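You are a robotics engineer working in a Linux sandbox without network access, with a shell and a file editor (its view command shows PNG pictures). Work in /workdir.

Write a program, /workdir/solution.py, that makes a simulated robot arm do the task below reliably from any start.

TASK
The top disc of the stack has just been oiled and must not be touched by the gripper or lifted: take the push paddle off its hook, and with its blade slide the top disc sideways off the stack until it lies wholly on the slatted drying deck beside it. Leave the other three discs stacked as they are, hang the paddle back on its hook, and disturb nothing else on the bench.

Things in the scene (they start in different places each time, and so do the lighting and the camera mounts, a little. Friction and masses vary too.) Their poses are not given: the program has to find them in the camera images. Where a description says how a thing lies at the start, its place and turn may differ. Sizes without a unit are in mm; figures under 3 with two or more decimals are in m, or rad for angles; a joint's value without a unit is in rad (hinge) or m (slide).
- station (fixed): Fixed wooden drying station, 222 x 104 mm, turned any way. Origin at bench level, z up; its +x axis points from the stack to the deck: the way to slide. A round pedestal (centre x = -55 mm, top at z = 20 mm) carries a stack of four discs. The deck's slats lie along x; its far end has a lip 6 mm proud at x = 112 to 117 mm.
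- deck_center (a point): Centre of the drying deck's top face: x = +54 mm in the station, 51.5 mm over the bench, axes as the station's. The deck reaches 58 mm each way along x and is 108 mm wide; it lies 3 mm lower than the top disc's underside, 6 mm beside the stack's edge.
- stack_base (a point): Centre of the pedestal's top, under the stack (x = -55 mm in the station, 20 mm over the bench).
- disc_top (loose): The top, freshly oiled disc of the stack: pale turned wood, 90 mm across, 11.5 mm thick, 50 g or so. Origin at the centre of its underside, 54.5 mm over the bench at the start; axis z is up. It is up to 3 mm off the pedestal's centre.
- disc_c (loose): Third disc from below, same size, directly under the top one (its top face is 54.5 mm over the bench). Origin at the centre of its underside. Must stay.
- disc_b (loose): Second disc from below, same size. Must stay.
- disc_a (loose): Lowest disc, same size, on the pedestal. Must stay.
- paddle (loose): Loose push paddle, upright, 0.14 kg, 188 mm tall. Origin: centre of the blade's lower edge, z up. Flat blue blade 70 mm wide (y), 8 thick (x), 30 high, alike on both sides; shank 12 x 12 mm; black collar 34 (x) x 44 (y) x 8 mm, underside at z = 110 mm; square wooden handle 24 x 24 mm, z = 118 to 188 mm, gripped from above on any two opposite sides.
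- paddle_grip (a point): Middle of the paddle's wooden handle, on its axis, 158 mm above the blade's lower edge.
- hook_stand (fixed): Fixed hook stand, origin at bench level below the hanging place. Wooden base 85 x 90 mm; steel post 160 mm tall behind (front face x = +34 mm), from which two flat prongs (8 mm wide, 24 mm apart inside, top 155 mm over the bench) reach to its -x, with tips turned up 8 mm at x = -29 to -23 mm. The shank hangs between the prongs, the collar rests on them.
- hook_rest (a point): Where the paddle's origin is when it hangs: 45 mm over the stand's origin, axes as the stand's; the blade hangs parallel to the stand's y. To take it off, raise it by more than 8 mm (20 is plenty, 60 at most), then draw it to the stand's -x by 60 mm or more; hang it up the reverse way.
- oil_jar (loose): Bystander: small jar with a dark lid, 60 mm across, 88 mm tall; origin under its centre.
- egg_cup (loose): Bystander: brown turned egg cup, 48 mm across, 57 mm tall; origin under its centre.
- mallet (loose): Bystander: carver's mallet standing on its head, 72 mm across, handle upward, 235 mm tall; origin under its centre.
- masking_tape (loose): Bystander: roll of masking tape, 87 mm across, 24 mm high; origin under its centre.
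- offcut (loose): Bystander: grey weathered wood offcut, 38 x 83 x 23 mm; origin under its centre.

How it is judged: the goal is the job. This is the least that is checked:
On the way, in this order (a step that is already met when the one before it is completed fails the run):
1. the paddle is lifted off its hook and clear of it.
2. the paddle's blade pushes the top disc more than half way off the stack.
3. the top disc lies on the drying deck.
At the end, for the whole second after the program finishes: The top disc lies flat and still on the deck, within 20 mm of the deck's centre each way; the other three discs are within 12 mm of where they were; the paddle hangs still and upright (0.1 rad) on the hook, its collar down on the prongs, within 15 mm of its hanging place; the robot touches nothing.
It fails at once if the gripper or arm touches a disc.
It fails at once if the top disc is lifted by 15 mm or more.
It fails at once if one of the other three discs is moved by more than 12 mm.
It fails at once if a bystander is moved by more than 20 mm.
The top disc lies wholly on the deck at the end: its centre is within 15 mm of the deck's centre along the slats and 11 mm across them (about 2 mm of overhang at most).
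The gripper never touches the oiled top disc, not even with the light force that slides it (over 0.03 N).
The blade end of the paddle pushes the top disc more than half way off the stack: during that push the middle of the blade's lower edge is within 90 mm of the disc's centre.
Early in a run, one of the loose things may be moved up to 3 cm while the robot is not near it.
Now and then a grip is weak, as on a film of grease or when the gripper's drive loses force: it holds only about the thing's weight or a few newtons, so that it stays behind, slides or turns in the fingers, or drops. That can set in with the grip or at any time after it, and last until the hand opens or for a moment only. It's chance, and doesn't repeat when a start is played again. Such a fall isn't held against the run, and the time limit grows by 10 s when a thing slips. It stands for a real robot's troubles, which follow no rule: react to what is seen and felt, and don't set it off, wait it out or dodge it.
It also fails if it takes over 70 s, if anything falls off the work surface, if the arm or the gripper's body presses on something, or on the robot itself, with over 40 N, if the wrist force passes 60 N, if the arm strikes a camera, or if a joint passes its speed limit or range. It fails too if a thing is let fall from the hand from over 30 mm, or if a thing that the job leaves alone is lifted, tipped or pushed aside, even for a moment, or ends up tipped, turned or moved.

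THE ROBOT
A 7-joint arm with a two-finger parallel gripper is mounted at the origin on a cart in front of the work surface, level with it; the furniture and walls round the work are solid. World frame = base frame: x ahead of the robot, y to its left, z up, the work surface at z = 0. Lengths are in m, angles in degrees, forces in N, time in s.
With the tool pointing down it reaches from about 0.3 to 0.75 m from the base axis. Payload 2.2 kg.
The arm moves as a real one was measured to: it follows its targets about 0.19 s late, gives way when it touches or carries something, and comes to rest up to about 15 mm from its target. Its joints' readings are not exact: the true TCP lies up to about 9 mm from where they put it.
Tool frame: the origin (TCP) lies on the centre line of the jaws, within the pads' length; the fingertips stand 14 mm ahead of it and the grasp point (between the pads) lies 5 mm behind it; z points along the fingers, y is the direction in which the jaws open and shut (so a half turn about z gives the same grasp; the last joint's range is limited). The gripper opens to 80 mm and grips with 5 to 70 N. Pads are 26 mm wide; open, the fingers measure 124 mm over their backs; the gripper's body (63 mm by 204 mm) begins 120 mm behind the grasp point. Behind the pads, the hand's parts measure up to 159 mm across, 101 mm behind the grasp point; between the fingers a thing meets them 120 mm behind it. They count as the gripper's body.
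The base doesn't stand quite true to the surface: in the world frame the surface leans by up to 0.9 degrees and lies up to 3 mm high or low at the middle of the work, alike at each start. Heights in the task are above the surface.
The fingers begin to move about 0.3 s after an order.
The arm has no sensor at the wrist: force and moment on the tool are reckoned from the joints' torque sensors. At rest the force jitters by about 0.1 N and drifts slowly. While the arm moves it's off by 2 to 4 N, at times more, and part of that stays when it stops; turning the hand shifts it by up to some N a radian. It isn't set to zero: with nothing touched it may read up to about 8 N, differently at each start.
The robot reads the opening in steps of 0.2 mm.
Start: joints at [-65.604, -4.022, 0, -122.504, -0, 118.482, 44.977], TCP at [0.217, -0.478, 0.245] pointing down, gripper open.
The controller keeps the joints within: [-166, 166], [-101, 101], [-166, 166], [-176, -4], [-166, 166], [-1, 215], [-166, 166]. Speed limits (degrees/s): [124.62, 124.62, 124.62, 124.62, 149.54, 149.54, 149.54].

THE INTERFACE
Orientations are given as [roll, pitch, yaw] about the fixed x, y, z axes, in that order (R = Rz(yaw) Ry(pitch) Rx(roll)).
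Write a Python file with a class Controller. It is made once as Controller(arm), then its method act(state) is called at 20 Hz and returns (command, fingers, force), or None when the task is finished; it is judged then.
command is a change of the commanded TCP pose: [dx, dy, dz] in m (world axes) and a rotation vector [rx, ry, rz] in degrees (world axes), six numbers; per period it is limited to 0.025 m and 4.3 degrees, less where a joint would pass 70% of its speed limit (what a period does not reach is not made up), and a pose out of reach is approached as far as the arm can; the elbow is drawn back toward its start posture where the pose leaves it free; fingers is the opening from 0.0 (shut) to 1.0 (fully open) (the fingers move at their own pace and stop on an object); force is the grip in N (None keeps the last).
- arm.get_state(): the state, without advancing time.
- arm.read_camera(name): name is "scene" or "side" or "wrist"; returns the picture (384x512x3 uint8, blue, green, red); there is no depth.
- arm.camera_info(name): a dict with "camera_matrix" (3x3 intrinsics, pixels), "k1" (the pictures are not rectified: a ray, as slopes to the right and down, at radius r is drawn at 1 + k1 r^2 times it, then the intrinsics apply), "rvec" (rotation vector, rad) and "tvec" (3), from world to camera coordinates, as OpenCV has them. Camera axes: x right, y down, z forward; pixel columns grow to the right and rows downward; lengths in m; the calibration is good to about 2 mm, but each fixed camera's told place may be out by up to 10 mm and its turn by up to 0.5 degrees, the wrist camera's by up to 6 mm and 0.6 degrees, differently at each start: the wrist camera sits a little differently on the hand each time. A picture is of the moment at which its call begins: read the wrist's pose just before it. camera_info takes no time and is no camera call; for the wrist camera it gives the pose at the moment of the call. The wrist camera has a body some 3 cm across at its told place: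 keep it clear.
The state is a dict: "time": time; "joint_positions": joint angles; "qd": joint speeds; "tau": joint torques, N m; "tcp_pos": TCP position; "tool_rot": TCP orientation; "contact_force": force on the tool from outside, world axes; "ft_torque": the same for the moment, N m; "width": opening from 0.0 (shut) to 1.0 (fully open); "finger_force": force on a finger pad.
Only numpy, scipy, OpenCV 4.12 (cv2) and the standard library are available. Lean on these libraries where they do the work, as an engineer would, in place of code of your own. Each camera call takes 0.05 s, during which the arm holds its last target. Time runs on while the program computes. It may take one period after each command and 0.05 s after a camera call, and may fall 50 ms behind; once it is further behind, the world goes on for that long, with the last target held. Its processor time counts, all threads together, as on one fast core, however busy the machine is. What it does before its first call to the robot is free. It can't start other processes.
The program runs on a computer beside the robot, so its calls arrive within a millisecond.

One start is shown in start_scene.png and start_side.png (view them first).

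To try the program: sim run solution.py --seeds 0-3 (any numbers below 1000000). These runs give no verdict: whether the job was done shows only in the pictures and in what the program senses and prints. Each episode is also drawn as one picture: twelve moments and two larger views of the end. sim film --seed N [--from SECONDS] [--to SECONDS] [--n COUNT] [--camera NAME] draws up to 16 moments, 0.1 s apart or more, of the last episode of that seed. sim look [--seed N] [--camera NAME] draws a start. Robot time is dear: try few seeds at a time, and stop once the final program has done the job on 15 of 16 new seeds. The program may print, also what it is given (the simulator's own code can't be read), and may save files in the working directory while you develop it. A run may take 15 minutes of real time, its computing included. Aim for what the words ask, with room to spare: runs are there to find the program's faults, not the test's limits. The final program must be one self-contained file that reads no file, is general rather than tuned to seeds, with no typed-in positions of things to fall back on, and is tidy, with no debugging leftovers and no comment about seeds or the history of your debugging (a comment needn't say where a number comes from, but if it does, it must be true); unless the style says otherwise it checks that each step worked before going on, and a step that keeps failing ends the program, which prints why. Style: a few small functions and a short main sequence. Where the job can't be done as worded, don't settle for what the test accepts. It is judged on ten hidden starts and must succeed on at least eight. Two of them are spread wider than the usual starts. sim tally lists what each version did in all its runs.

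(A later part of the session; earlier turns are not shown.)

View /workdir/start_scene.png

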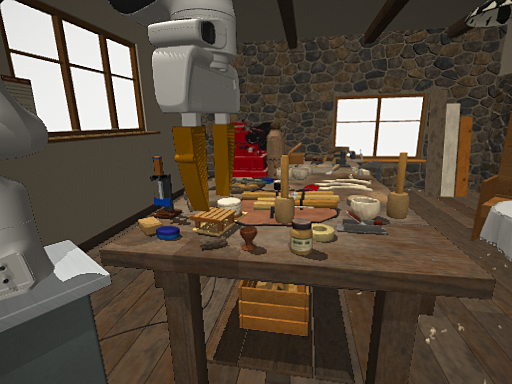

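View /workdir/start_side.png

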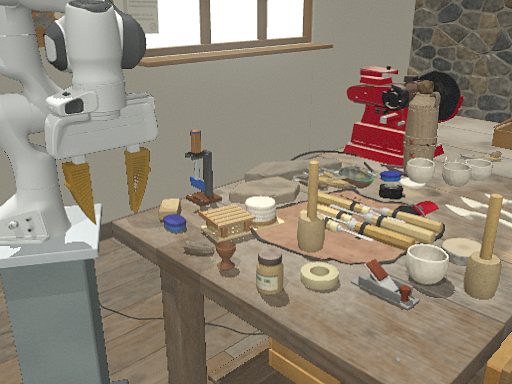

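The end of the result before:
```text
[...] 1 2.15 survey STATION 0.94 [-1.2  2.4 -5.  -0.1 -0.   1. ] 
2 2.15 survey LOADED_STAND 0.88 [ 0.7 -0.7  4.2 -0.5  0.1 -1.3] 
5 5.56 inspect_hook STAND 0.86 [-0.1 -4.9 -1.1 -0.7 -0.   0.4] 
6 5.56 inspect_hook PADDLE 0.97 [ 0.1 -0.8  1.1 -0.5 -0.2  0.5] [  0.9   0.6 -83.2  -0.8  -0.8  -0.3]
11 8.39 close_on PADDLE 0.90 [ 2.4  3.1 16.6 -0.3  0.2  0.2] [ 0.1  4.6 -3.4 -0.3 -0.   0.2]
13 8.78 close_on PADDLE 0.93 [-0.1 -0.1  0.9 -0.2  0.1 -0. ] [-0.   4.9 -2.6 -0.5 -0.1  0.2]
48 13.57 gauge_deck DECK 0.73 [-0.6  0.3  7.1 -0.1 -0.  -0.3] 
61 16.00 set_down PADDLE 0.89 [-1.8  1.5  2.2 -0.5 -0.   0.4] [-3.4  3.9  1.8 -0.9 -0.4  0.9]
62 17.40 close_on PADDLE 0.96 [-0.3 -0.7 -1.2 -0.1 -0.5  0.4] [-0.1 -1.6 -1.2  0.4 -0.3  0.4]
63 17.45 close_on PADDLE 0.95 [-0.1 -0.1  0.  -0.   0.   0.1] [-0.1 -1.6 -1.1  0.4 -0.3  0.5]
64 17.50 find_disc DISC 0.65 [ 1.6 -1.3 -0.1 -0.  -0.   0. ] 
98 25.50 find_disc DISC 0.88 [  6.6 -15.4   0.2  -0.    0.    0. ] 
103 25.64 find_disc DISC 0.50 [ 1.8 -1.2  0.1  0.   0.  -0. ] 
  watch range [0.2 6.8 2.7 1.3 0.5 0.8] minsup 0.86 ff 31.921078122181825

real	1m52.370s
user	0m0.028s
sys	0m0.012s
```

```bash
cd /workdir; cat >> dev/an.py <<'E'
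def watch(L,a,b):
    for k,f in enumerate(L['fits']):
        if f['name']=='PADDLE' and a<=f['t']<=b: print(k,'%.2f'%f['t'],f['by'],'%.2f'%f['sup'],difference(GRASP@inv(f['tool'])@f['pose']@shift(z=GRIP_Z),shift(z=GRIP_Z))*U,f['pose'][:3,3]*1e3)
E
python3 -c "
from dev.an import *
L=load('607885'); watch(L,16.5,23); ticks(L,16.5,23,4); sheet(L,[41,44,46,47,48,51],3,(110,384,170,390),2);a=cv2.imread('m0.png')
L=load('607890'); watch(L,10,19); ticks(L,12,19,4); sheet(L,[12,20,24,28,34,58],3,(110,384,170,390),2);b=cv2.imread('m0.png')
cv2.imwrite('m0.png',np.vstack([a,b]))
"; sim film --seed 9 --from 10 --to 20 --n 12 --camera side
```

View /workdir/m0.png

```text
39 16.66 watch_paddle 0.89 [-0.3 -1.7 -3.7  1.2 -0.4  0.5] [521.  -75.5  76.7]
43 16.94 watch_paddle 0.89 [-0.2 -1.8 -4.   1.3 -0.4  0.4] [524.5 -76.   79.4]
44 17.19 watch_paddle 0.94 [-0.2 -1.7 -3.9  1.2 -0.4  0.5] [524.7 -76.1  79.8]
45 17.44 watch_paddle 0.91 [-0.2 -1.7 -3.7  1.2 -0.4  0.5] [522.9 -76.2  78.3]
46 17.69 watch_paddle 0.91 [-0.2 -1.8 -3.7  1.2 -0.4  0.5] [518.9 -75.5  72.7]
47 17.94 watch_paddle 0.89 [-0.3 -1.5 -2.8  1.1 -0.5  0.5] [515.4 -75.   68.5]
48 17.99 watch_paddle 0.87 [-0.3 -1.4 -2.7  1.1 -0.5  0.4] [514.8 -74.9  67.6]
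49 18.74 set_down 0.59 [-2.3 -0.5  0.6 -0.7 -1.1 -0.2] [516.2 -78.   76.1]
50 18.74 set_down 0.57 [-2.3 -0.8 -5.5 -3.  -1.2 -0.7] [512.  -82.5  70.3]
51 18.74 set_down 0.61 [ -2.7  -1.7 -35.1 -14.9  -1.6  -0.8] [ 491.6 -104.8   46.1]
52 18.74 set_down 0.59 [-2.3 -0.3  1.3 -0.8 -1.1 -0.3] [516.2 -77.9  76.8]
53 18.74 set_down 0.59 [-2.4 -0.4  1.  -0.7 -1.1 -0.5] [516.1 -77.9  76.5]
16.61 ['move:443', 'glide:426'] [521.7 -73.8 219.6] [ 0.2  0.1 -5.4 -0.  -0.3  0.1] trim [ 2.8 -2.7  7.4] F [ 6.   3.5 -1. ] 21.8 50.0
17.04 ['set_down:492', 'touch_down:479'] [524.7 -74.2 223.6] [ 3.2 -0.3  4.8 -0.1 -0.8 -0.1] trim [ 1.5 -2.6  8.1] F [ 5.2  2.3 -1. ] 21.8 50.0
17.29 ['set_down:492', 'touch_down:479'] [524.5 -74.5 223.5] [ 3.1 -0.6 10.2 -0.1 -0.8 -0.1] trim [-0.4 -2.4  8.1] F [ 5.5  2.3 -1. ] 21.8 50.0
17.54 ['set_down:492', 'touch_down:479'] [522.4 -74.1 219.7] [ 0.9 -0.3 11.9 -0.1 -0.3 -0.1] trim [-1.4 -2.1  8.1] F [5.9 2.9 0.3] 21.8 50.0
17.79 ['set_down:492', 'touch_down:479'] [520.1 -73.8 214.1] [-1.4  0.1 11.8  0.   0.3 -0. ] trim [-1.2 -2.1  8.1] F [5.  2.2 0. ] 21.8 50.0
18.09 ['set_fingers:458', 'wait:408'] [518.  -73.6 208.3] [-3.5  0.3 -2.9  0.1  0.8 -0. ] trim [-0.8 -2.2  8.1] F [ 6.7  2.5 -0.1] 21.8 50.0
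18.29 ['set_fingers:458', 'wait:408'] [518.4 -73.7 209.1] [-3.1  0.2 -2.1  0.1  0.7 -0. ] trim [-0.8 -2.2  8.1] F [ 7.3  3.  -1.1] 21.8 50.0
18.49 ['set_down:496', 'set_fingers:461'] [519.3 -73.9 212.2] [-2.2  0.   1.   0.   0.4 -0. ] trim [-0.8 -2.2  8.1] F [6.9 2.6 0.4] 32.6 0.0
18.69 ['set_down:496', 'set_fingers:461'] [520.4 -74.1 215.1] [-1.1 -0.2  3.9 -0.1 -0.  -0. ] trim [-0.8 -2.2  8.1] F [ 6.9  2.3 -0.7] 40.0 0.0
19.27 ['move:443', 'glide:426'] [520.9 -74.8 215.3] [28.3 29.  28.5 -0.8  1.1  0.4] trim [-1.7 -3.2  5.7] F [6.8 4.4 1.2] 40.0 0.0
19.47 ['move:443', 'glide:426'] [505.5 -99.5 195.6] [13.9  5.3  9.5 -0.9  0.3 -0.9] trim [-4.2 -4.8  3.7] F [5.6 2.6 1. ] 40.0 0.0
19.67 ['move:443', 'glide:426'] [ 490.7 -114.3  184.3] [-0.9 -9.5 -1.8 -0.8  0.2 -1.1] trim [-5.4 -2.2  3.4] F [5.2 3.3 1.5] 40.0 0.0
19.87 ['move:443', 'glide:426'] [ 488.1 -112.4  185.8] [-3.5 -7.6 -0.3 -0.6 -0.2 -0.4] trim [-4.3  1.2  3.9] F [5.  2.8 0.5] 40.0 0.0
20.07 ['move:443', 'glide:426'] [ 488.6 -109.3  187.5] [-3.  -4.6  1.4 -0.2 -0.4 -0. ] trim [-2.5  4.2  3.3] F [3.6 2.5 0.6] 40.0 0.0
20.27 ['move:443', 'glide:426'] [ 489.3 -106.1  187.5] [-2.3 -1.4  1.4 -0.  -0.5  0.2] trim [-1.   5.8  2.5] F [5.3 1.5 0.8] 40.0 0.0
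20.47 ['move:443', 'glide:426'] [ 489.7 -104.1  187.5] [-1.9  0.6  1.4  0.  -0.5  0.4] trim [0.2 5.7 1.6] F [4.8 0.3 0.6] 40.0 0.0
20.67 ['move:443', 'glide:426'] [ 489.8 -103.7  187.5] [-1.8  1.   1.4  0.  -0.5  0.4] trim [1.3 5.2 0.8] F [4.4 0.3 0.8] 40.0 0.0
20.87 ['move:443', 'glide:426'] [ 489.7 -103.7  187. ] [-1.9  1.1  0.9  0.  -0.4  0.4] trim [2.4 4.5 0.1] F [4.7 0.7 1.4] 40.0 0.0
21.07 ['set_fingers:458', 'wait:408'] [ 489.2 -103.6  185.4] [-2.4  1.2 -0.7  0.1 -0.3  0.4] trim [2.4 4.5 0.1] F [4.5 1.  2.5] 40.0 0.0
21.27 ['set_fingers:458', 'wait:408'] [ 489.5 -103.6  184.6] [-2.1  1.1 -1.5  0.1 -0.2  0.4] trim [2.4 4.5 0.1] F [4.7 0.4 1.7] 37.7 0.0
21.47 ['close_on:468', 'set_fingers:461'] [ 490.1 -103.7  184.6] [-1.6  1.  -1.5  0.1 -0.2  0.4] trim [2.4 4.5 0.1] F [4.6 1.1 1.7] 19.5 0.0
21.67 ['close_on:468', 'set_fingers:461'] [ 490.5 -103.8  184.5] [-1.2  0.9 -1.6  0.1 -0.2  0.3] trim [2.4 4.5 0.1] F [4.3 1.1 1.5] 1.6 0.0
11 10.36 close_on 0.78 [-1.1 -3.3 -3.5 -0.4 -0.8 -0. ] [474.3 110.6  50.6]
12 10.41 close_on 0.78 [-1.  -3.4 -3.6 -0.4 -0.8 -0.1] [474.4 110.6  50.5]
13 10.51 watch_paddle 0.77 [-1.  -3.4 -3.7 -0.4 -0.8 -0.1] [474.4 110.6  50.4]
14 10.76 watch_paddle 0.79 [-1.  -3.5 -3.9 -0.3 -0.8 -0.2] [474.5 110.3  50.3]
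15 11.01 watch_paddle 0.77 [-1.  -3.5 -3.9 -0.4 -0.8  0.1] [479.3 107.2  59.6]
16 11.26 watch_paddle 0.79 [-1.  -3.5 -3.7 -0.5 -0.8  0.3] [478.9 105.6  75.4]
17 11.51 watch_paddle 0.67 [-0.8 -4.1 -4.9 -0.3 -0.8  0.3] [477.4 104.4  78. ]
18 11.51 watch_paddle 0.62 [-0.   1.7 14.8 -1.4  0.7  0.5] [481.1 103.7  97.8]
19 11.51 watch_paddle 0.59 [ 0.   0.3 10.2 -0.7  0.6  0.5] [481.1 103.3  93.2]
20 11.51 watch_paddle 0.50 [-0.2  0.7  6.  -3.  -0.3  0.1] [476.5 106.1  89.1]
21 11.51 watch_paddle 0.66 [-0.6 -4.4 -5.5 -0.1 -0.7  0.5] [477.3 104.4  77.3]
22 11.93 watch_paddle 0.64 [-0.7 -4.1 -4.9 -0.2 -0.8  0.1] [475.4 103.   77.5]
23 11.93 watch_paddle 0.53 [-0.3  0.9  7.1 -3.7 -0.4  0.4] [473.4 105.8  89.8]
24 11.93 watch_paddle 0.60 [-0.5  1.2 13.5 -1.1  0.4  0.2] [479.2 102.2  96. ]
25 11.93 watch_paddle 0.55 [-0.6 -0.1  9.1 -0.5  0.3  0.3] [479.1 101.9  91.6]
26 11.93 watch_paddle 0.66 [-0.7 -4.3 -5.3 -0.1 -0.8  0.3] [475.4 102.9  77.2]
27 12.36 watch_paddle 0.68 [-0.9 -3.8 -4.4 -0.3 -0.8 -0.2] [474.3 102.   78.5]
28 12.36 watch_paddle 0.62 [-0.4 -1.3  0.6 -1.2 -0.5  0.2] [474.6 101.8  83.5]
29 12.36 watch_paddle 0.58 [-0.5  1.  12.4 -0.9  0.3  0.4] [477.8 100.8  95.3]
30 12.36 watch_paddle 0.58 [-0.6 -0.8  7.  -0.2  0.1  0.2] [477.7 100.4  89.8]
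31 12.36 watch_paddle 0.68 [-0.8 -4.2 -5.3 -0.1 -0.7 -0.3] [474.3 102.   77.5]
32 12.78 watch_paddle 0.67 [-0.8 -3.9 -4.6 -0.3 -0.8  0.1] [456.3  87.8  79.7]
33 12.78 watch_paddle 0.66 [-0.9 -3.6 -3.9 -0.4 -0.8  0.1] [456.4  87.9  80.3]
34 12.78 watch_paddle 0.45 [-0.6  2.  16.8 -1.9 -0.3 -0.1] [458.3  86.9 101.1]
35 12.78 watch_paddle 0.60 [-2.4 -2.3  2.4  0.3 -0.8  0.1] [459.6  86.3  86.7]
36 12.78 watch_paddle 0.68 [-0.7 -4.  -4.8 -0.3 -0.8  0.2] [456.3  87.8  79.4]
37 13.23 watch_paddle 0.75 [-0.8 -3.8 -4.4 -0.3 -0.8  0.1] [439.5  71.1  83.1]
38 13.23 watch_paddle 0.59 [ -0.1   0.2 -19.8 -15.6  -0.7   0.2] [418.9  96.6  72.6]
39 13.23 watch_paddle 0.55 [-0.3  0.9 13.5 -1.5 -0.2  0.3] [441.2  70.2 101. ]
40 13.23 watch_paddle 0.66 [-2.3 -2.4  2.3  0.4 -0.8  0.4] [442.5  69.5  89.8]
41 13.23 watch_paddle 0.75 [-0.1 -5.8 -9.6  1.7 -0.2  0.4] [442.1  69.3  77.9]
42 13.68 watch_paddle 0.81 [  0.   -6.3 -10.7   1.9  -0.1   0.5] [436.5  67.5  99.1]
43 13.93 watch_paddle 0.83 [  0.   -6.3 -10.7   2.   -0.1   0.6] [428.9  63.4 125. ]
44 14.18 watch_paddle 0.81 [  0.1  -6.4 -10.8   2.   -0.1   0.6] [429.8  60.1 160. ]
45 14.43 watch_paddle 0.83 [  0.   -6.3 -10.8   2.   -0.1   0.5] [426.4  59.6 156.8]
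46 14.68 watch_paddle 0.83 [  0.1  -6.3 -10.6   1.9  -0.2   0.5] [422.4  59.  151.2]
47 14.93 watch_paddle 0.84 [  0.1  -6.3 -10.7   2.   -0.1   0.4] [419.   58.6 146.2]
48 15.18 watch_paddle 0.83 [  0.1  -6.3 -10.7   2.   -0.2   0.7] [420.3  58.7 141.1]
49 15.32 watch_paddle 0.80 [  0.1  -6.4 -10.8   2.   -0.1   0.6] [421.9  58.9 137.3]
50 16.07 set_down 0.26 [ 0.1 -7.6 -8.1  3.1 -1.1  0.3] [429.9  57.3 146.7]
51 16.07 set_down 0.26 [ 0.  -1.4  8.   2.9 -0.3  0.3] [434.4  54.  162.8]
52 16.07 set_down 0.28 [-0.8 -1.2  6.6  2.9 -0.6  0. ] [434.6  53.9 161.5]
53 16.07 set_down 0.24 [ 0.3 -0.6 12.9 -1.5 -0.8  0. ] [426.8  60.9 167.5]
54 16.07 set_down 0.28 [ 0.4 -8.7 -6.6  4.8 -0.8  0.4] [432.   55.2 148.5]
12.36 ['move:443', 'glide:426'] [476.4  98.5 222.8] [44.2 35.4  0.1  0.   0.3  0.4] trim [-11.5  -9.4 -13.4] F [-1.3  1.4 -2.3] 21.8 50.0
13.78 ['set_down:492', 'touch_down:479'] [432.8  65.4 252.3] [  7.2   7.6 -52.8  -0.1  -0.   -0.1] trim [-12.2 -10.  -12.1] F [-1.1 -0.5 -5.6] 21.8 50.0
14.03 ['set_down:492', 'touch_down:479'] [428.7  60.1 297.5] [ 3.1  2.3 -2.2 -0.  -0.1 -0. ] trim [-12.5 -10.3 -11.7] F [-0.9 -0.3 -2.2] 21.8 50.0
14.28 ['set_down:492', 'touch_down:479'] [425.9  58.2 310.6] [ 0.4  0.4 16.5  0.1 -0.7 -0. ] trim [-12.8 -10.4 -11.3] F [ 0.8  0.4 -3.4] 21.8 50.0
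14.53 ['set_down:492', 'touch_down:479'] [423.5  57.8 304.9] [-2.1  0.1 16.3  0.   0.  -0. ] trim [-12.5 -10.4 -11.3] F [ 0.3 -1.4 -1.9] 21.8 50.0
14.78 ['set_down:492', 'touch_down:479'] [421.6  57.6 299.5] [-4.  -0.2 16.4 -0.1  0.7 -0. ] trim [-11.7 -10.4 -11.3] F [-0.1 -0.5 -0.9] 21.8 50.0
15.03 ['set_down:492', 'touch_down:479'] [420.6  57.4 294.7] [-4.9 -0.3 17.1 -0.1  0.9 -0. ] trim [-10.4 -10.3 -11.3] F [-0.7 -0.3 -0.7] 21.8 50.0
15.28 ['set_down:492', 'touch_down:479'] [421.9  57.6 289.2] [-3.7 -0.2 17.  -0.1  0.5 -0. ] trim [ -9.2 -10.3 -11.3] F [-0.  -0.  -1.1] 21.8 50.0
15.53 ['set_fingers:458', 'wait:408'] [422.7  57.6 285.6] [-2.8 -0.2 -2.4 -0.   0.2  0. ] trim [ -9.2 -10.3 -11.3] F [-1.  -0.7 -2. ] 21.8 50.0
15.72 ['set_down:496', 'set_fingers:461'] [425.7  58.  291.1] [ 0.1  0.2  3.1  0.1 -0.5  0. ] trim [ -9.2 -10.3 -11.3] F [-0.   0.2 -1.8] 24.0 0.0
15.93 ['set_down:496', 'set_fingers:461'] [427.   58.1 294. ] [ 1.5  0.4  6.   0.1 -0.9  0. ] trim [ -9.2 -10.3 -11.3] F [ 0.1  0.7 -1.7] 38.9 0.0
16.52 ['move:443', 'glide:426'] [426.7  58.1 295.3] [-4.1 -2.  10.3  0.3 -1.6 -0.4] trim [ -9.6 -10.3 -13.1] F [-0.9  0.4 -1.3] 40.0 0.0
16.72 ['move:443', 'glide:426'] [426.7  58.1 294.3] [-4.1 -2.   9.3  0.2 -1.2 -0.2] trim [ -7.9  -9.4 -15.8] F [-0.9  0.3 -0.7] 40.0 0.0
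16.92 ['move:443', 'glide:426'] [429.7  58.5 290. ] [-1.1 -1.6  5.   0.1 -0.2  0. ] trim [ -6.2  -7.7 -17.4] F [-0.9 -0.9  0.1] 40.0 0.0
17.12 ['move:443', 'glide:426'] [432.9  59.  287.1] [ 2.1 -1.1  2.1  0.   0.4  0. ] trim [ -6.3  -6.4 -17.9] F [-1.4 -1.  -0.7] 40.0 0.0
17.32 ['move:443', 'glide:426'] [434.   59.7 286.4] [ 3.2 -0.4  1.3 -0.   0.5  0.1] trim [ -7.7  -5.6 -17.6] F [-1.6 -1.8 -1.5] 40.0 0.0
17.52 ['move:443', 'glide:426'] [433.9  60.6 286.4] [ 3.1  0.5  1.4 -0.1  0.5  0.2] trim [ -8.9  -5.3 -17.1] F [-0.9 -1.3 -0.2] 40.0 0.0
17.72 ['move:443', 'glide:426'] [433.9  61.  286.4] [ 3.1  0.9  1.4 -0.1  0.5  0.3] trim [-10.   -5.3 -16.5] F [-1.2 -1.2  0.3] 40.0 0.0
17.92 ['set_fingers:458', 'wait:408'] [433.9  61.  286.7] [ 3.1  0.9  1.7 -0.1  0.5  0.3] trim [-10.7  -5.4 -16. ] F [-1.4 -1.2  0. ] 40.0 0.0
18.12 ['set_fingers:458', 'wait:408'] [434.1  61.  288.2] [ 3.3  0.9  3.2 -0.   0.3  0.3] trim [-10.7  -5.4 -16. ] F [-0.9 -0.8 -0.1] 40.0 0.0
18.32 ['close_on:468', 'set_fingers:461'] [434.2  61.  289.3] [ 3.4  0.9  4.3 -0.   0.1  0.3] trim [-10.7  -5.4 -16. ] F [-1.  -0.7 -0.3] 33.9 0.0
18.52 ['close_on:468', 'set_fingers:461'] [434.2  61.  289.6] [ 3.4  1.   4.6 -0.   0.1  0.3] trim [-10.7  -5.4 -16. ] F [-0.8 -0.5 -0.7] 14.6 0.0
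18.72 ['close_on:468', 'set_fingers:461'] [434.2  61.  289.7] [ 3.4  0.9  4.7 -0.   0.1  0.3] trim [-10.7  -5.4 -16. ] F [-1.  -0.3 -0.8] 0.4 0.0
18.92 ['set_fingers:458', 'wait:408'] [434.2  61.  289.7] [ 3.4  1.   4.7 -0.   0.1  0.3] trim [-10.7  -5.4 -16. ] F [-0.9 -0.4 -0.8] 0.4 0.0
picture: /workdir/pics/part_0_9.png
```

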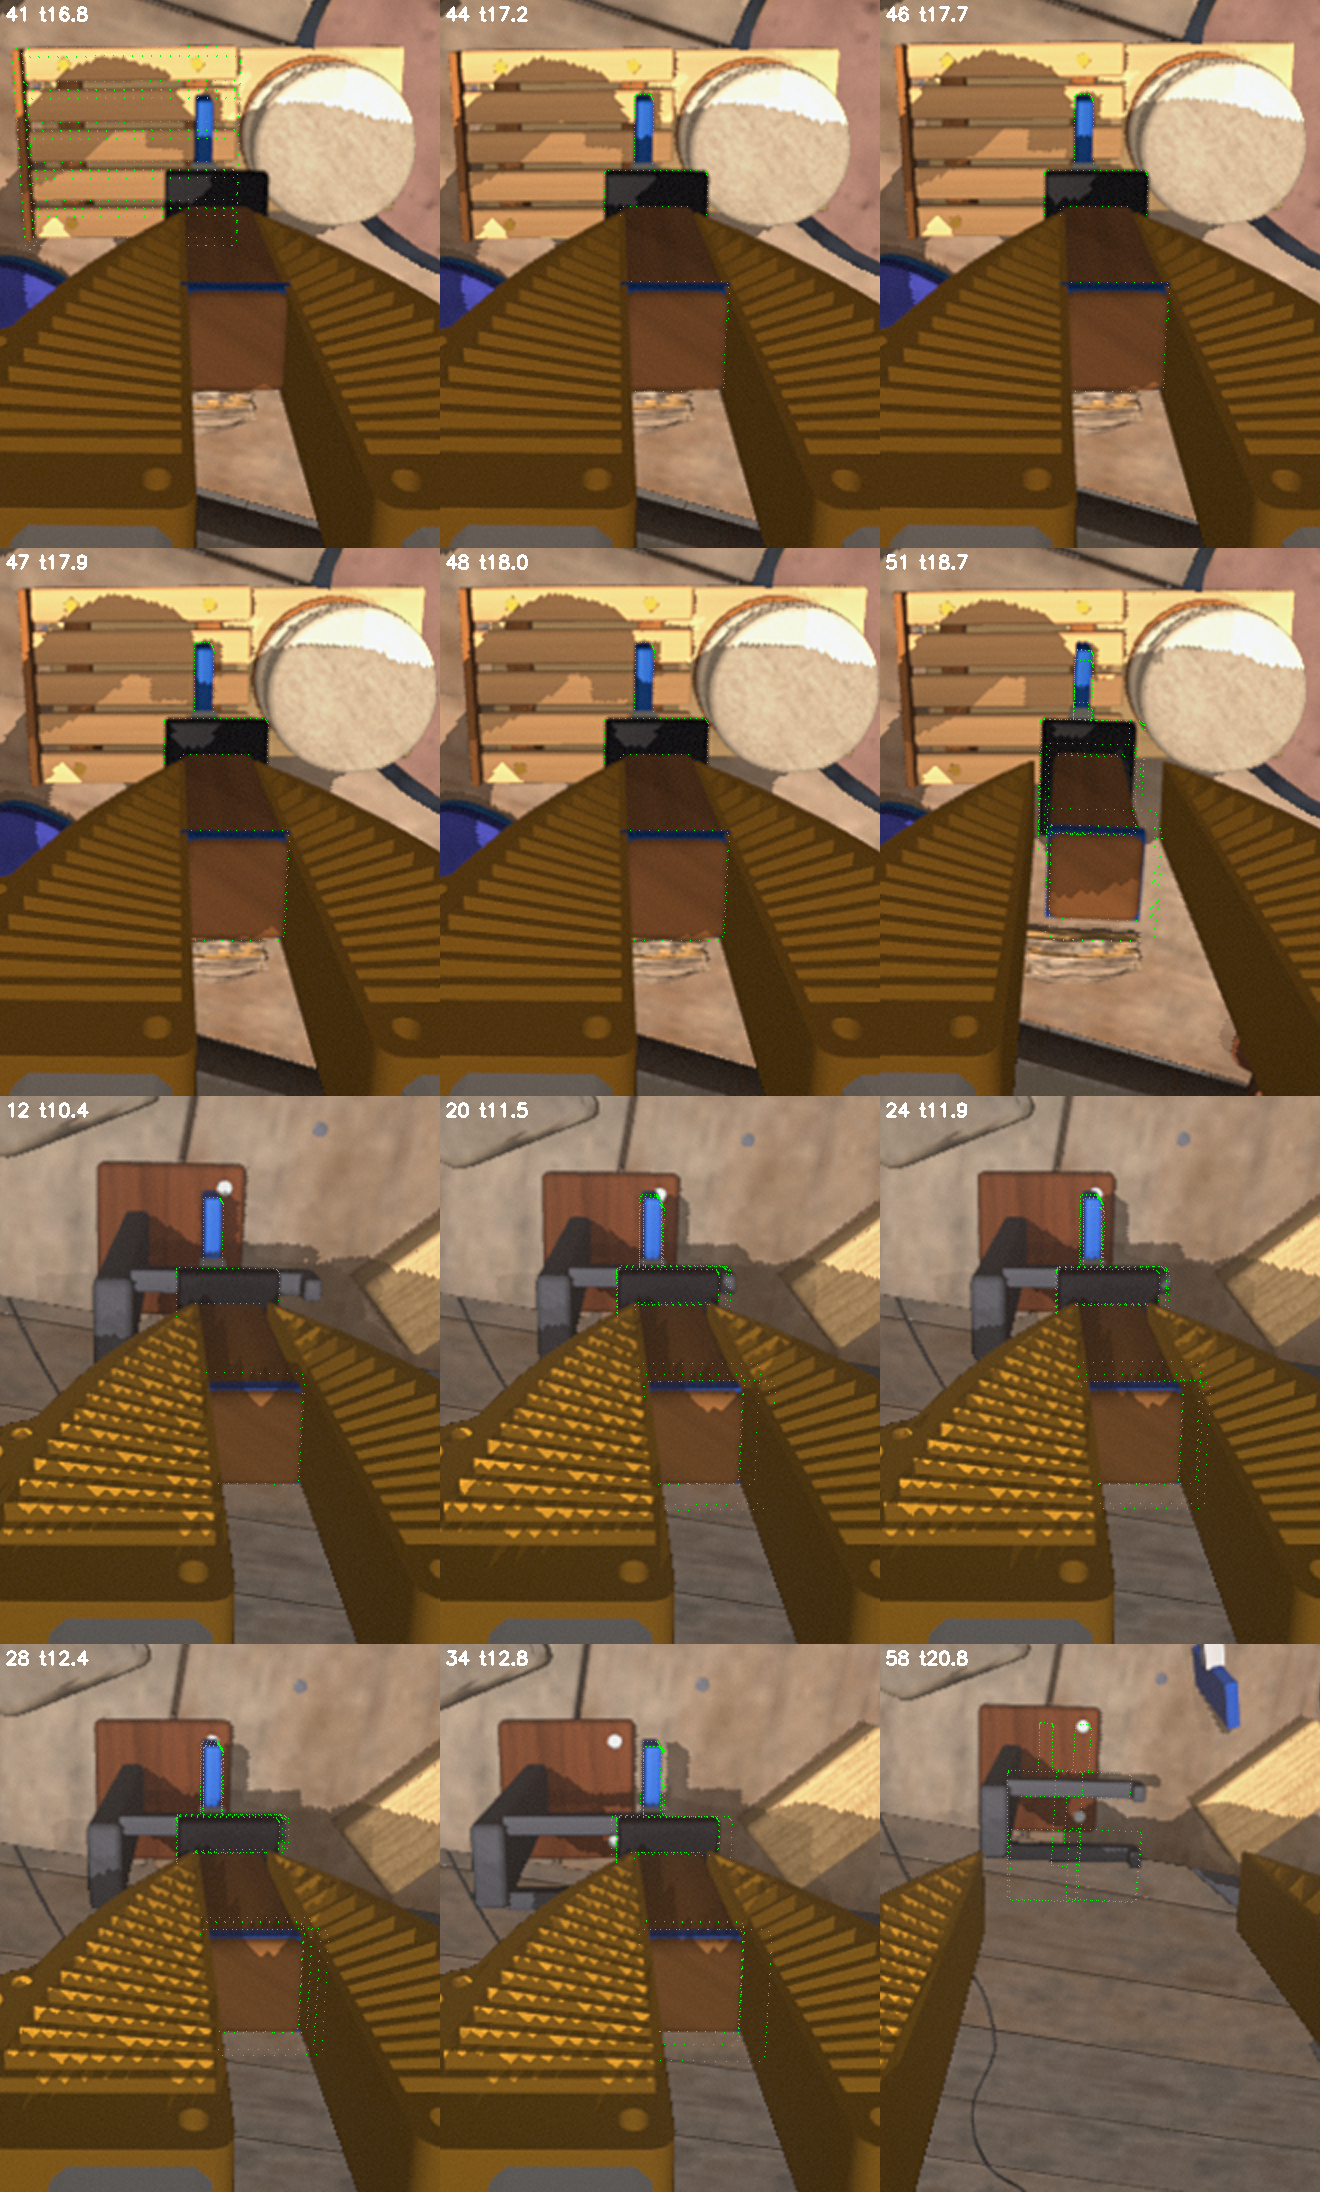

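```bash
cd /workdir; cat > dev/t3.py <<'E'
from dev.an import *
ims=[]
for r in range(9):
    L=load(r); F=L['fits']; k=[k for k,f in enumerate(F) if f['name']=='PADDLE' and f['by'] in('take_paddle','close_on')][0]; f=F[k]
    far=max([g for g in F[:k] if g['name']=='PADDLE' and g['t']<f['t']-2],key=lambda g:g['sup'])
    D=lambda p:difference(GRASP@inv(f['tool'])@p@shift(z=GRIP_Z),shift(z=GRIP_Z))*U
    w=far['pose']; w=w if abs(D(w)[5])<90 else w@shift(yaw=180)
    print(r,'far',D(w),'cam',(inv(f['tool'])@f['cam'])[:3,3]*1e3)
    v=view(L,f)
    for dz in (-12,-6,0,6):
        p,s=fit(v,PADDLE,f['tool']@inv(GRASP)@shift(0,D(w)[1],dz),IN_HAND,(8,5,3,2,2)); print('     ',D(p),'%.2f'%s)
E
OMP_NUM_THREADS=1 python3 -m dev.t3; python3 -c "
from dev.an import *
L=load('608178'); sheet(L,[39,50,83,114],2,(60,300,110,410),3); fits(L,False)"
```

View /workdir/m0.png

```text
0 far [-2.5  0.3 -3.5  0.4 -2.  -0. ] cam [  66.6  -11.9 -171.6]
      [0.  0.9 0.3 1.3 0.2 1.3] 0.83
      [-0.   1.1  0.6  1.2  0.2  1.3] 0.84
      [-0.1  1.3  1.1  1.1  0.2  1. ] 0.85
      [-0.2  1.5  1.7  1.   0.2  0.9] 0.85
1 far [-0.6 -2.4 -1.3  0.7 -0.3  0. ] cam [  68.7  -17.4 -173. ]
      [ 0.  -3.4 -3.3  1.6 -0.4  0.3] 0.95
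      [-0.1 -3.3 -2.9  1.5 -0.4  0.3] 0.94
      [-0.1 -3.1 -2.5  1.5 -0.4  0.2] 0.90
      [-0.2 -3.  -2.1  1.4 -0.5  0.2] 0.82
2 far [-1.8  2.  -2.5 -0.6 -1.  -0. ] cam [  63.   -15.8 -176.5]
      [-0.   3.  -3.7  0.1  0.   0.3] 0.90
      [-0.1  3.2 -3.1  0.   0.   0.2] 0.90
      [-0.2  3.4 -2.4 -0.1 -0.   0.1] 0.92
      [-0.8  4.7  1.4 -1.3 -0.3 -0.1] 0.78
3 far [-0.4  2.4 -1.8 -0.7 -0.7  0. ] cam [  64.3  -15.9 -169.8]
      [ 0.2  3.3 -2.5 -0.2  0.3 -0.1] 0.94
      [ 0.3  3.3 -2.4 -0.2  0.4 -0. ] 0.94
      [ 0.1  3.4 -2.  -0.3  0.3 -0.2] 0.94
      [-0.1  4.  -0.6 -0.8  0.2 -0.5] 0.87
4 far [-1.8  1.9 -2.8 -0.6 -1.  -0. ] cam [  60.   -17.7 -174.2]
      [ 0.2  2.3 -5.1  0.3 -0.1 -0. ] 0.94
      [ 0.1  2.5 -4.7  0.2 -0.1  0. ] 0.94
      [ 0.1  2.5 -4.3  0.2 -0.1  0. ] 0.94
      [-1.9  5.1  6.7 -1.  -0.8  0.2] 0.76
5 far [ 3.9  0.2 -2.   0.8  0.3 -0.5] cam [  65.9  -14.6 -170.9]
      [ 0.  -2.1 -5.2  1.5 -0.5  0.4] 0.89
      [-0.  -2.  -4.9  1.5 -0.5  0.3] 0.91
      [-0.1 -1.9 -4.6  1.4 -0.5  0.3] 0.89
      [-0.1 -1.7 -4.3  1.4 -0.5  0.3] 0.86
6 far [ 2.9 -2.5 -5.6  1.   0.  -1.2] cam [  64.1  -18.6 -170.4]
      [  0.1  -6.2 -10.7   2.2  -0.2   0.3] 0.89
      [-0.  -5.8 -9.8  1.9 -0.3  0.3] 0.89
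      [-0.2 -5.5 -8.8  1.8 -0.3  0.3] 0.87
      [-2.2 -2.4  1.8  0.5 -0.9  0.3] 0.74
7 far [ 3.2 -4.2 -1.7  0.9  0.6  0.1] cam [  64.9  -17.6 -168.1]
      [ 0.2 -6.  -3.6  1.4  0.1  0.4] 0.91
      [ 0.1 -5.8 -3.2  1.3  0.1  0.4] 0.91
      [-0.  -5.6 -2.6  1.2  0.   0.3] 0.90
      [-0.1 -5.3 -1.9  1.1 -0.   0.2] 0.87
8 far [-2.4  3.9 -0.8 -0.7 -0.6 -0.1] cam [  64.7  -14.4 -170.7]
      [ 0.   4.8 -3.  -0.4 -0.1  0.2] 0.92
      [-0.   4.9 -2.7 -0.4 -0.1  0.2] 0.92
      [-0.   5.  -2.3 -0.5 -0.1  0.2] 0.90
      [-0.8  6.2  2.9 -1.1 -0.3  0.1] 0.81
1 2.15 survey STATION 0.88 [ 0.6 -1.  -0.6 -0.1 -0.   0.8] 
2 2.15 survey LOADED_STAND 0.76 [ 0.8  1.3  0.8 -0.4  0.1 -0.8] 
5 6.69 inspect_hook STAND 0.80 [ 5.8 -5.3  3.4 -0.9 -0.2  0.5] 
6 6.69 inspect_hook PADDLE 0.90 [ 0.3  1.7  0.  -0.  -0.3 -0.4] [ -1.1  -9.3 -82.2   0.7  -1.2 179.9]
8 9.33 close_on PADDLE 0.84 [ 0.1  5.5 -0.5  0.5  0.2 -0.3] [-0.4 -4.2 -0.5 -0.5 -0.2 -0.3]
9 9.38 close_on PADDLE 0.89 [ 0.1 -3.1 -2.2 -1.8 -0.2  0.5] [-0.  -5.6 -2.7  1.3  0.   0.2]
39 16.58 gauge_deck DECK 0.78 [ 2.9  0.4  0.6 -0.  -0.  -0.1] 
50 18.37 find_disc DISC 0.39 [ 5.5  4.9 -0.1 -0.   0.   0. ] 
83 26.22 find_disc DISC 0.80 [ 13.8 -11.3   0.2  -0.   -0.   -0. ] 
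114 32.58 find_disc DISC 0.93 [14.5  2.4  0.1 -0.   0.   0. ] 
119 32.76 find_disc DISC 0.00 [0. 0. 0. 0. 0. 0.]
```

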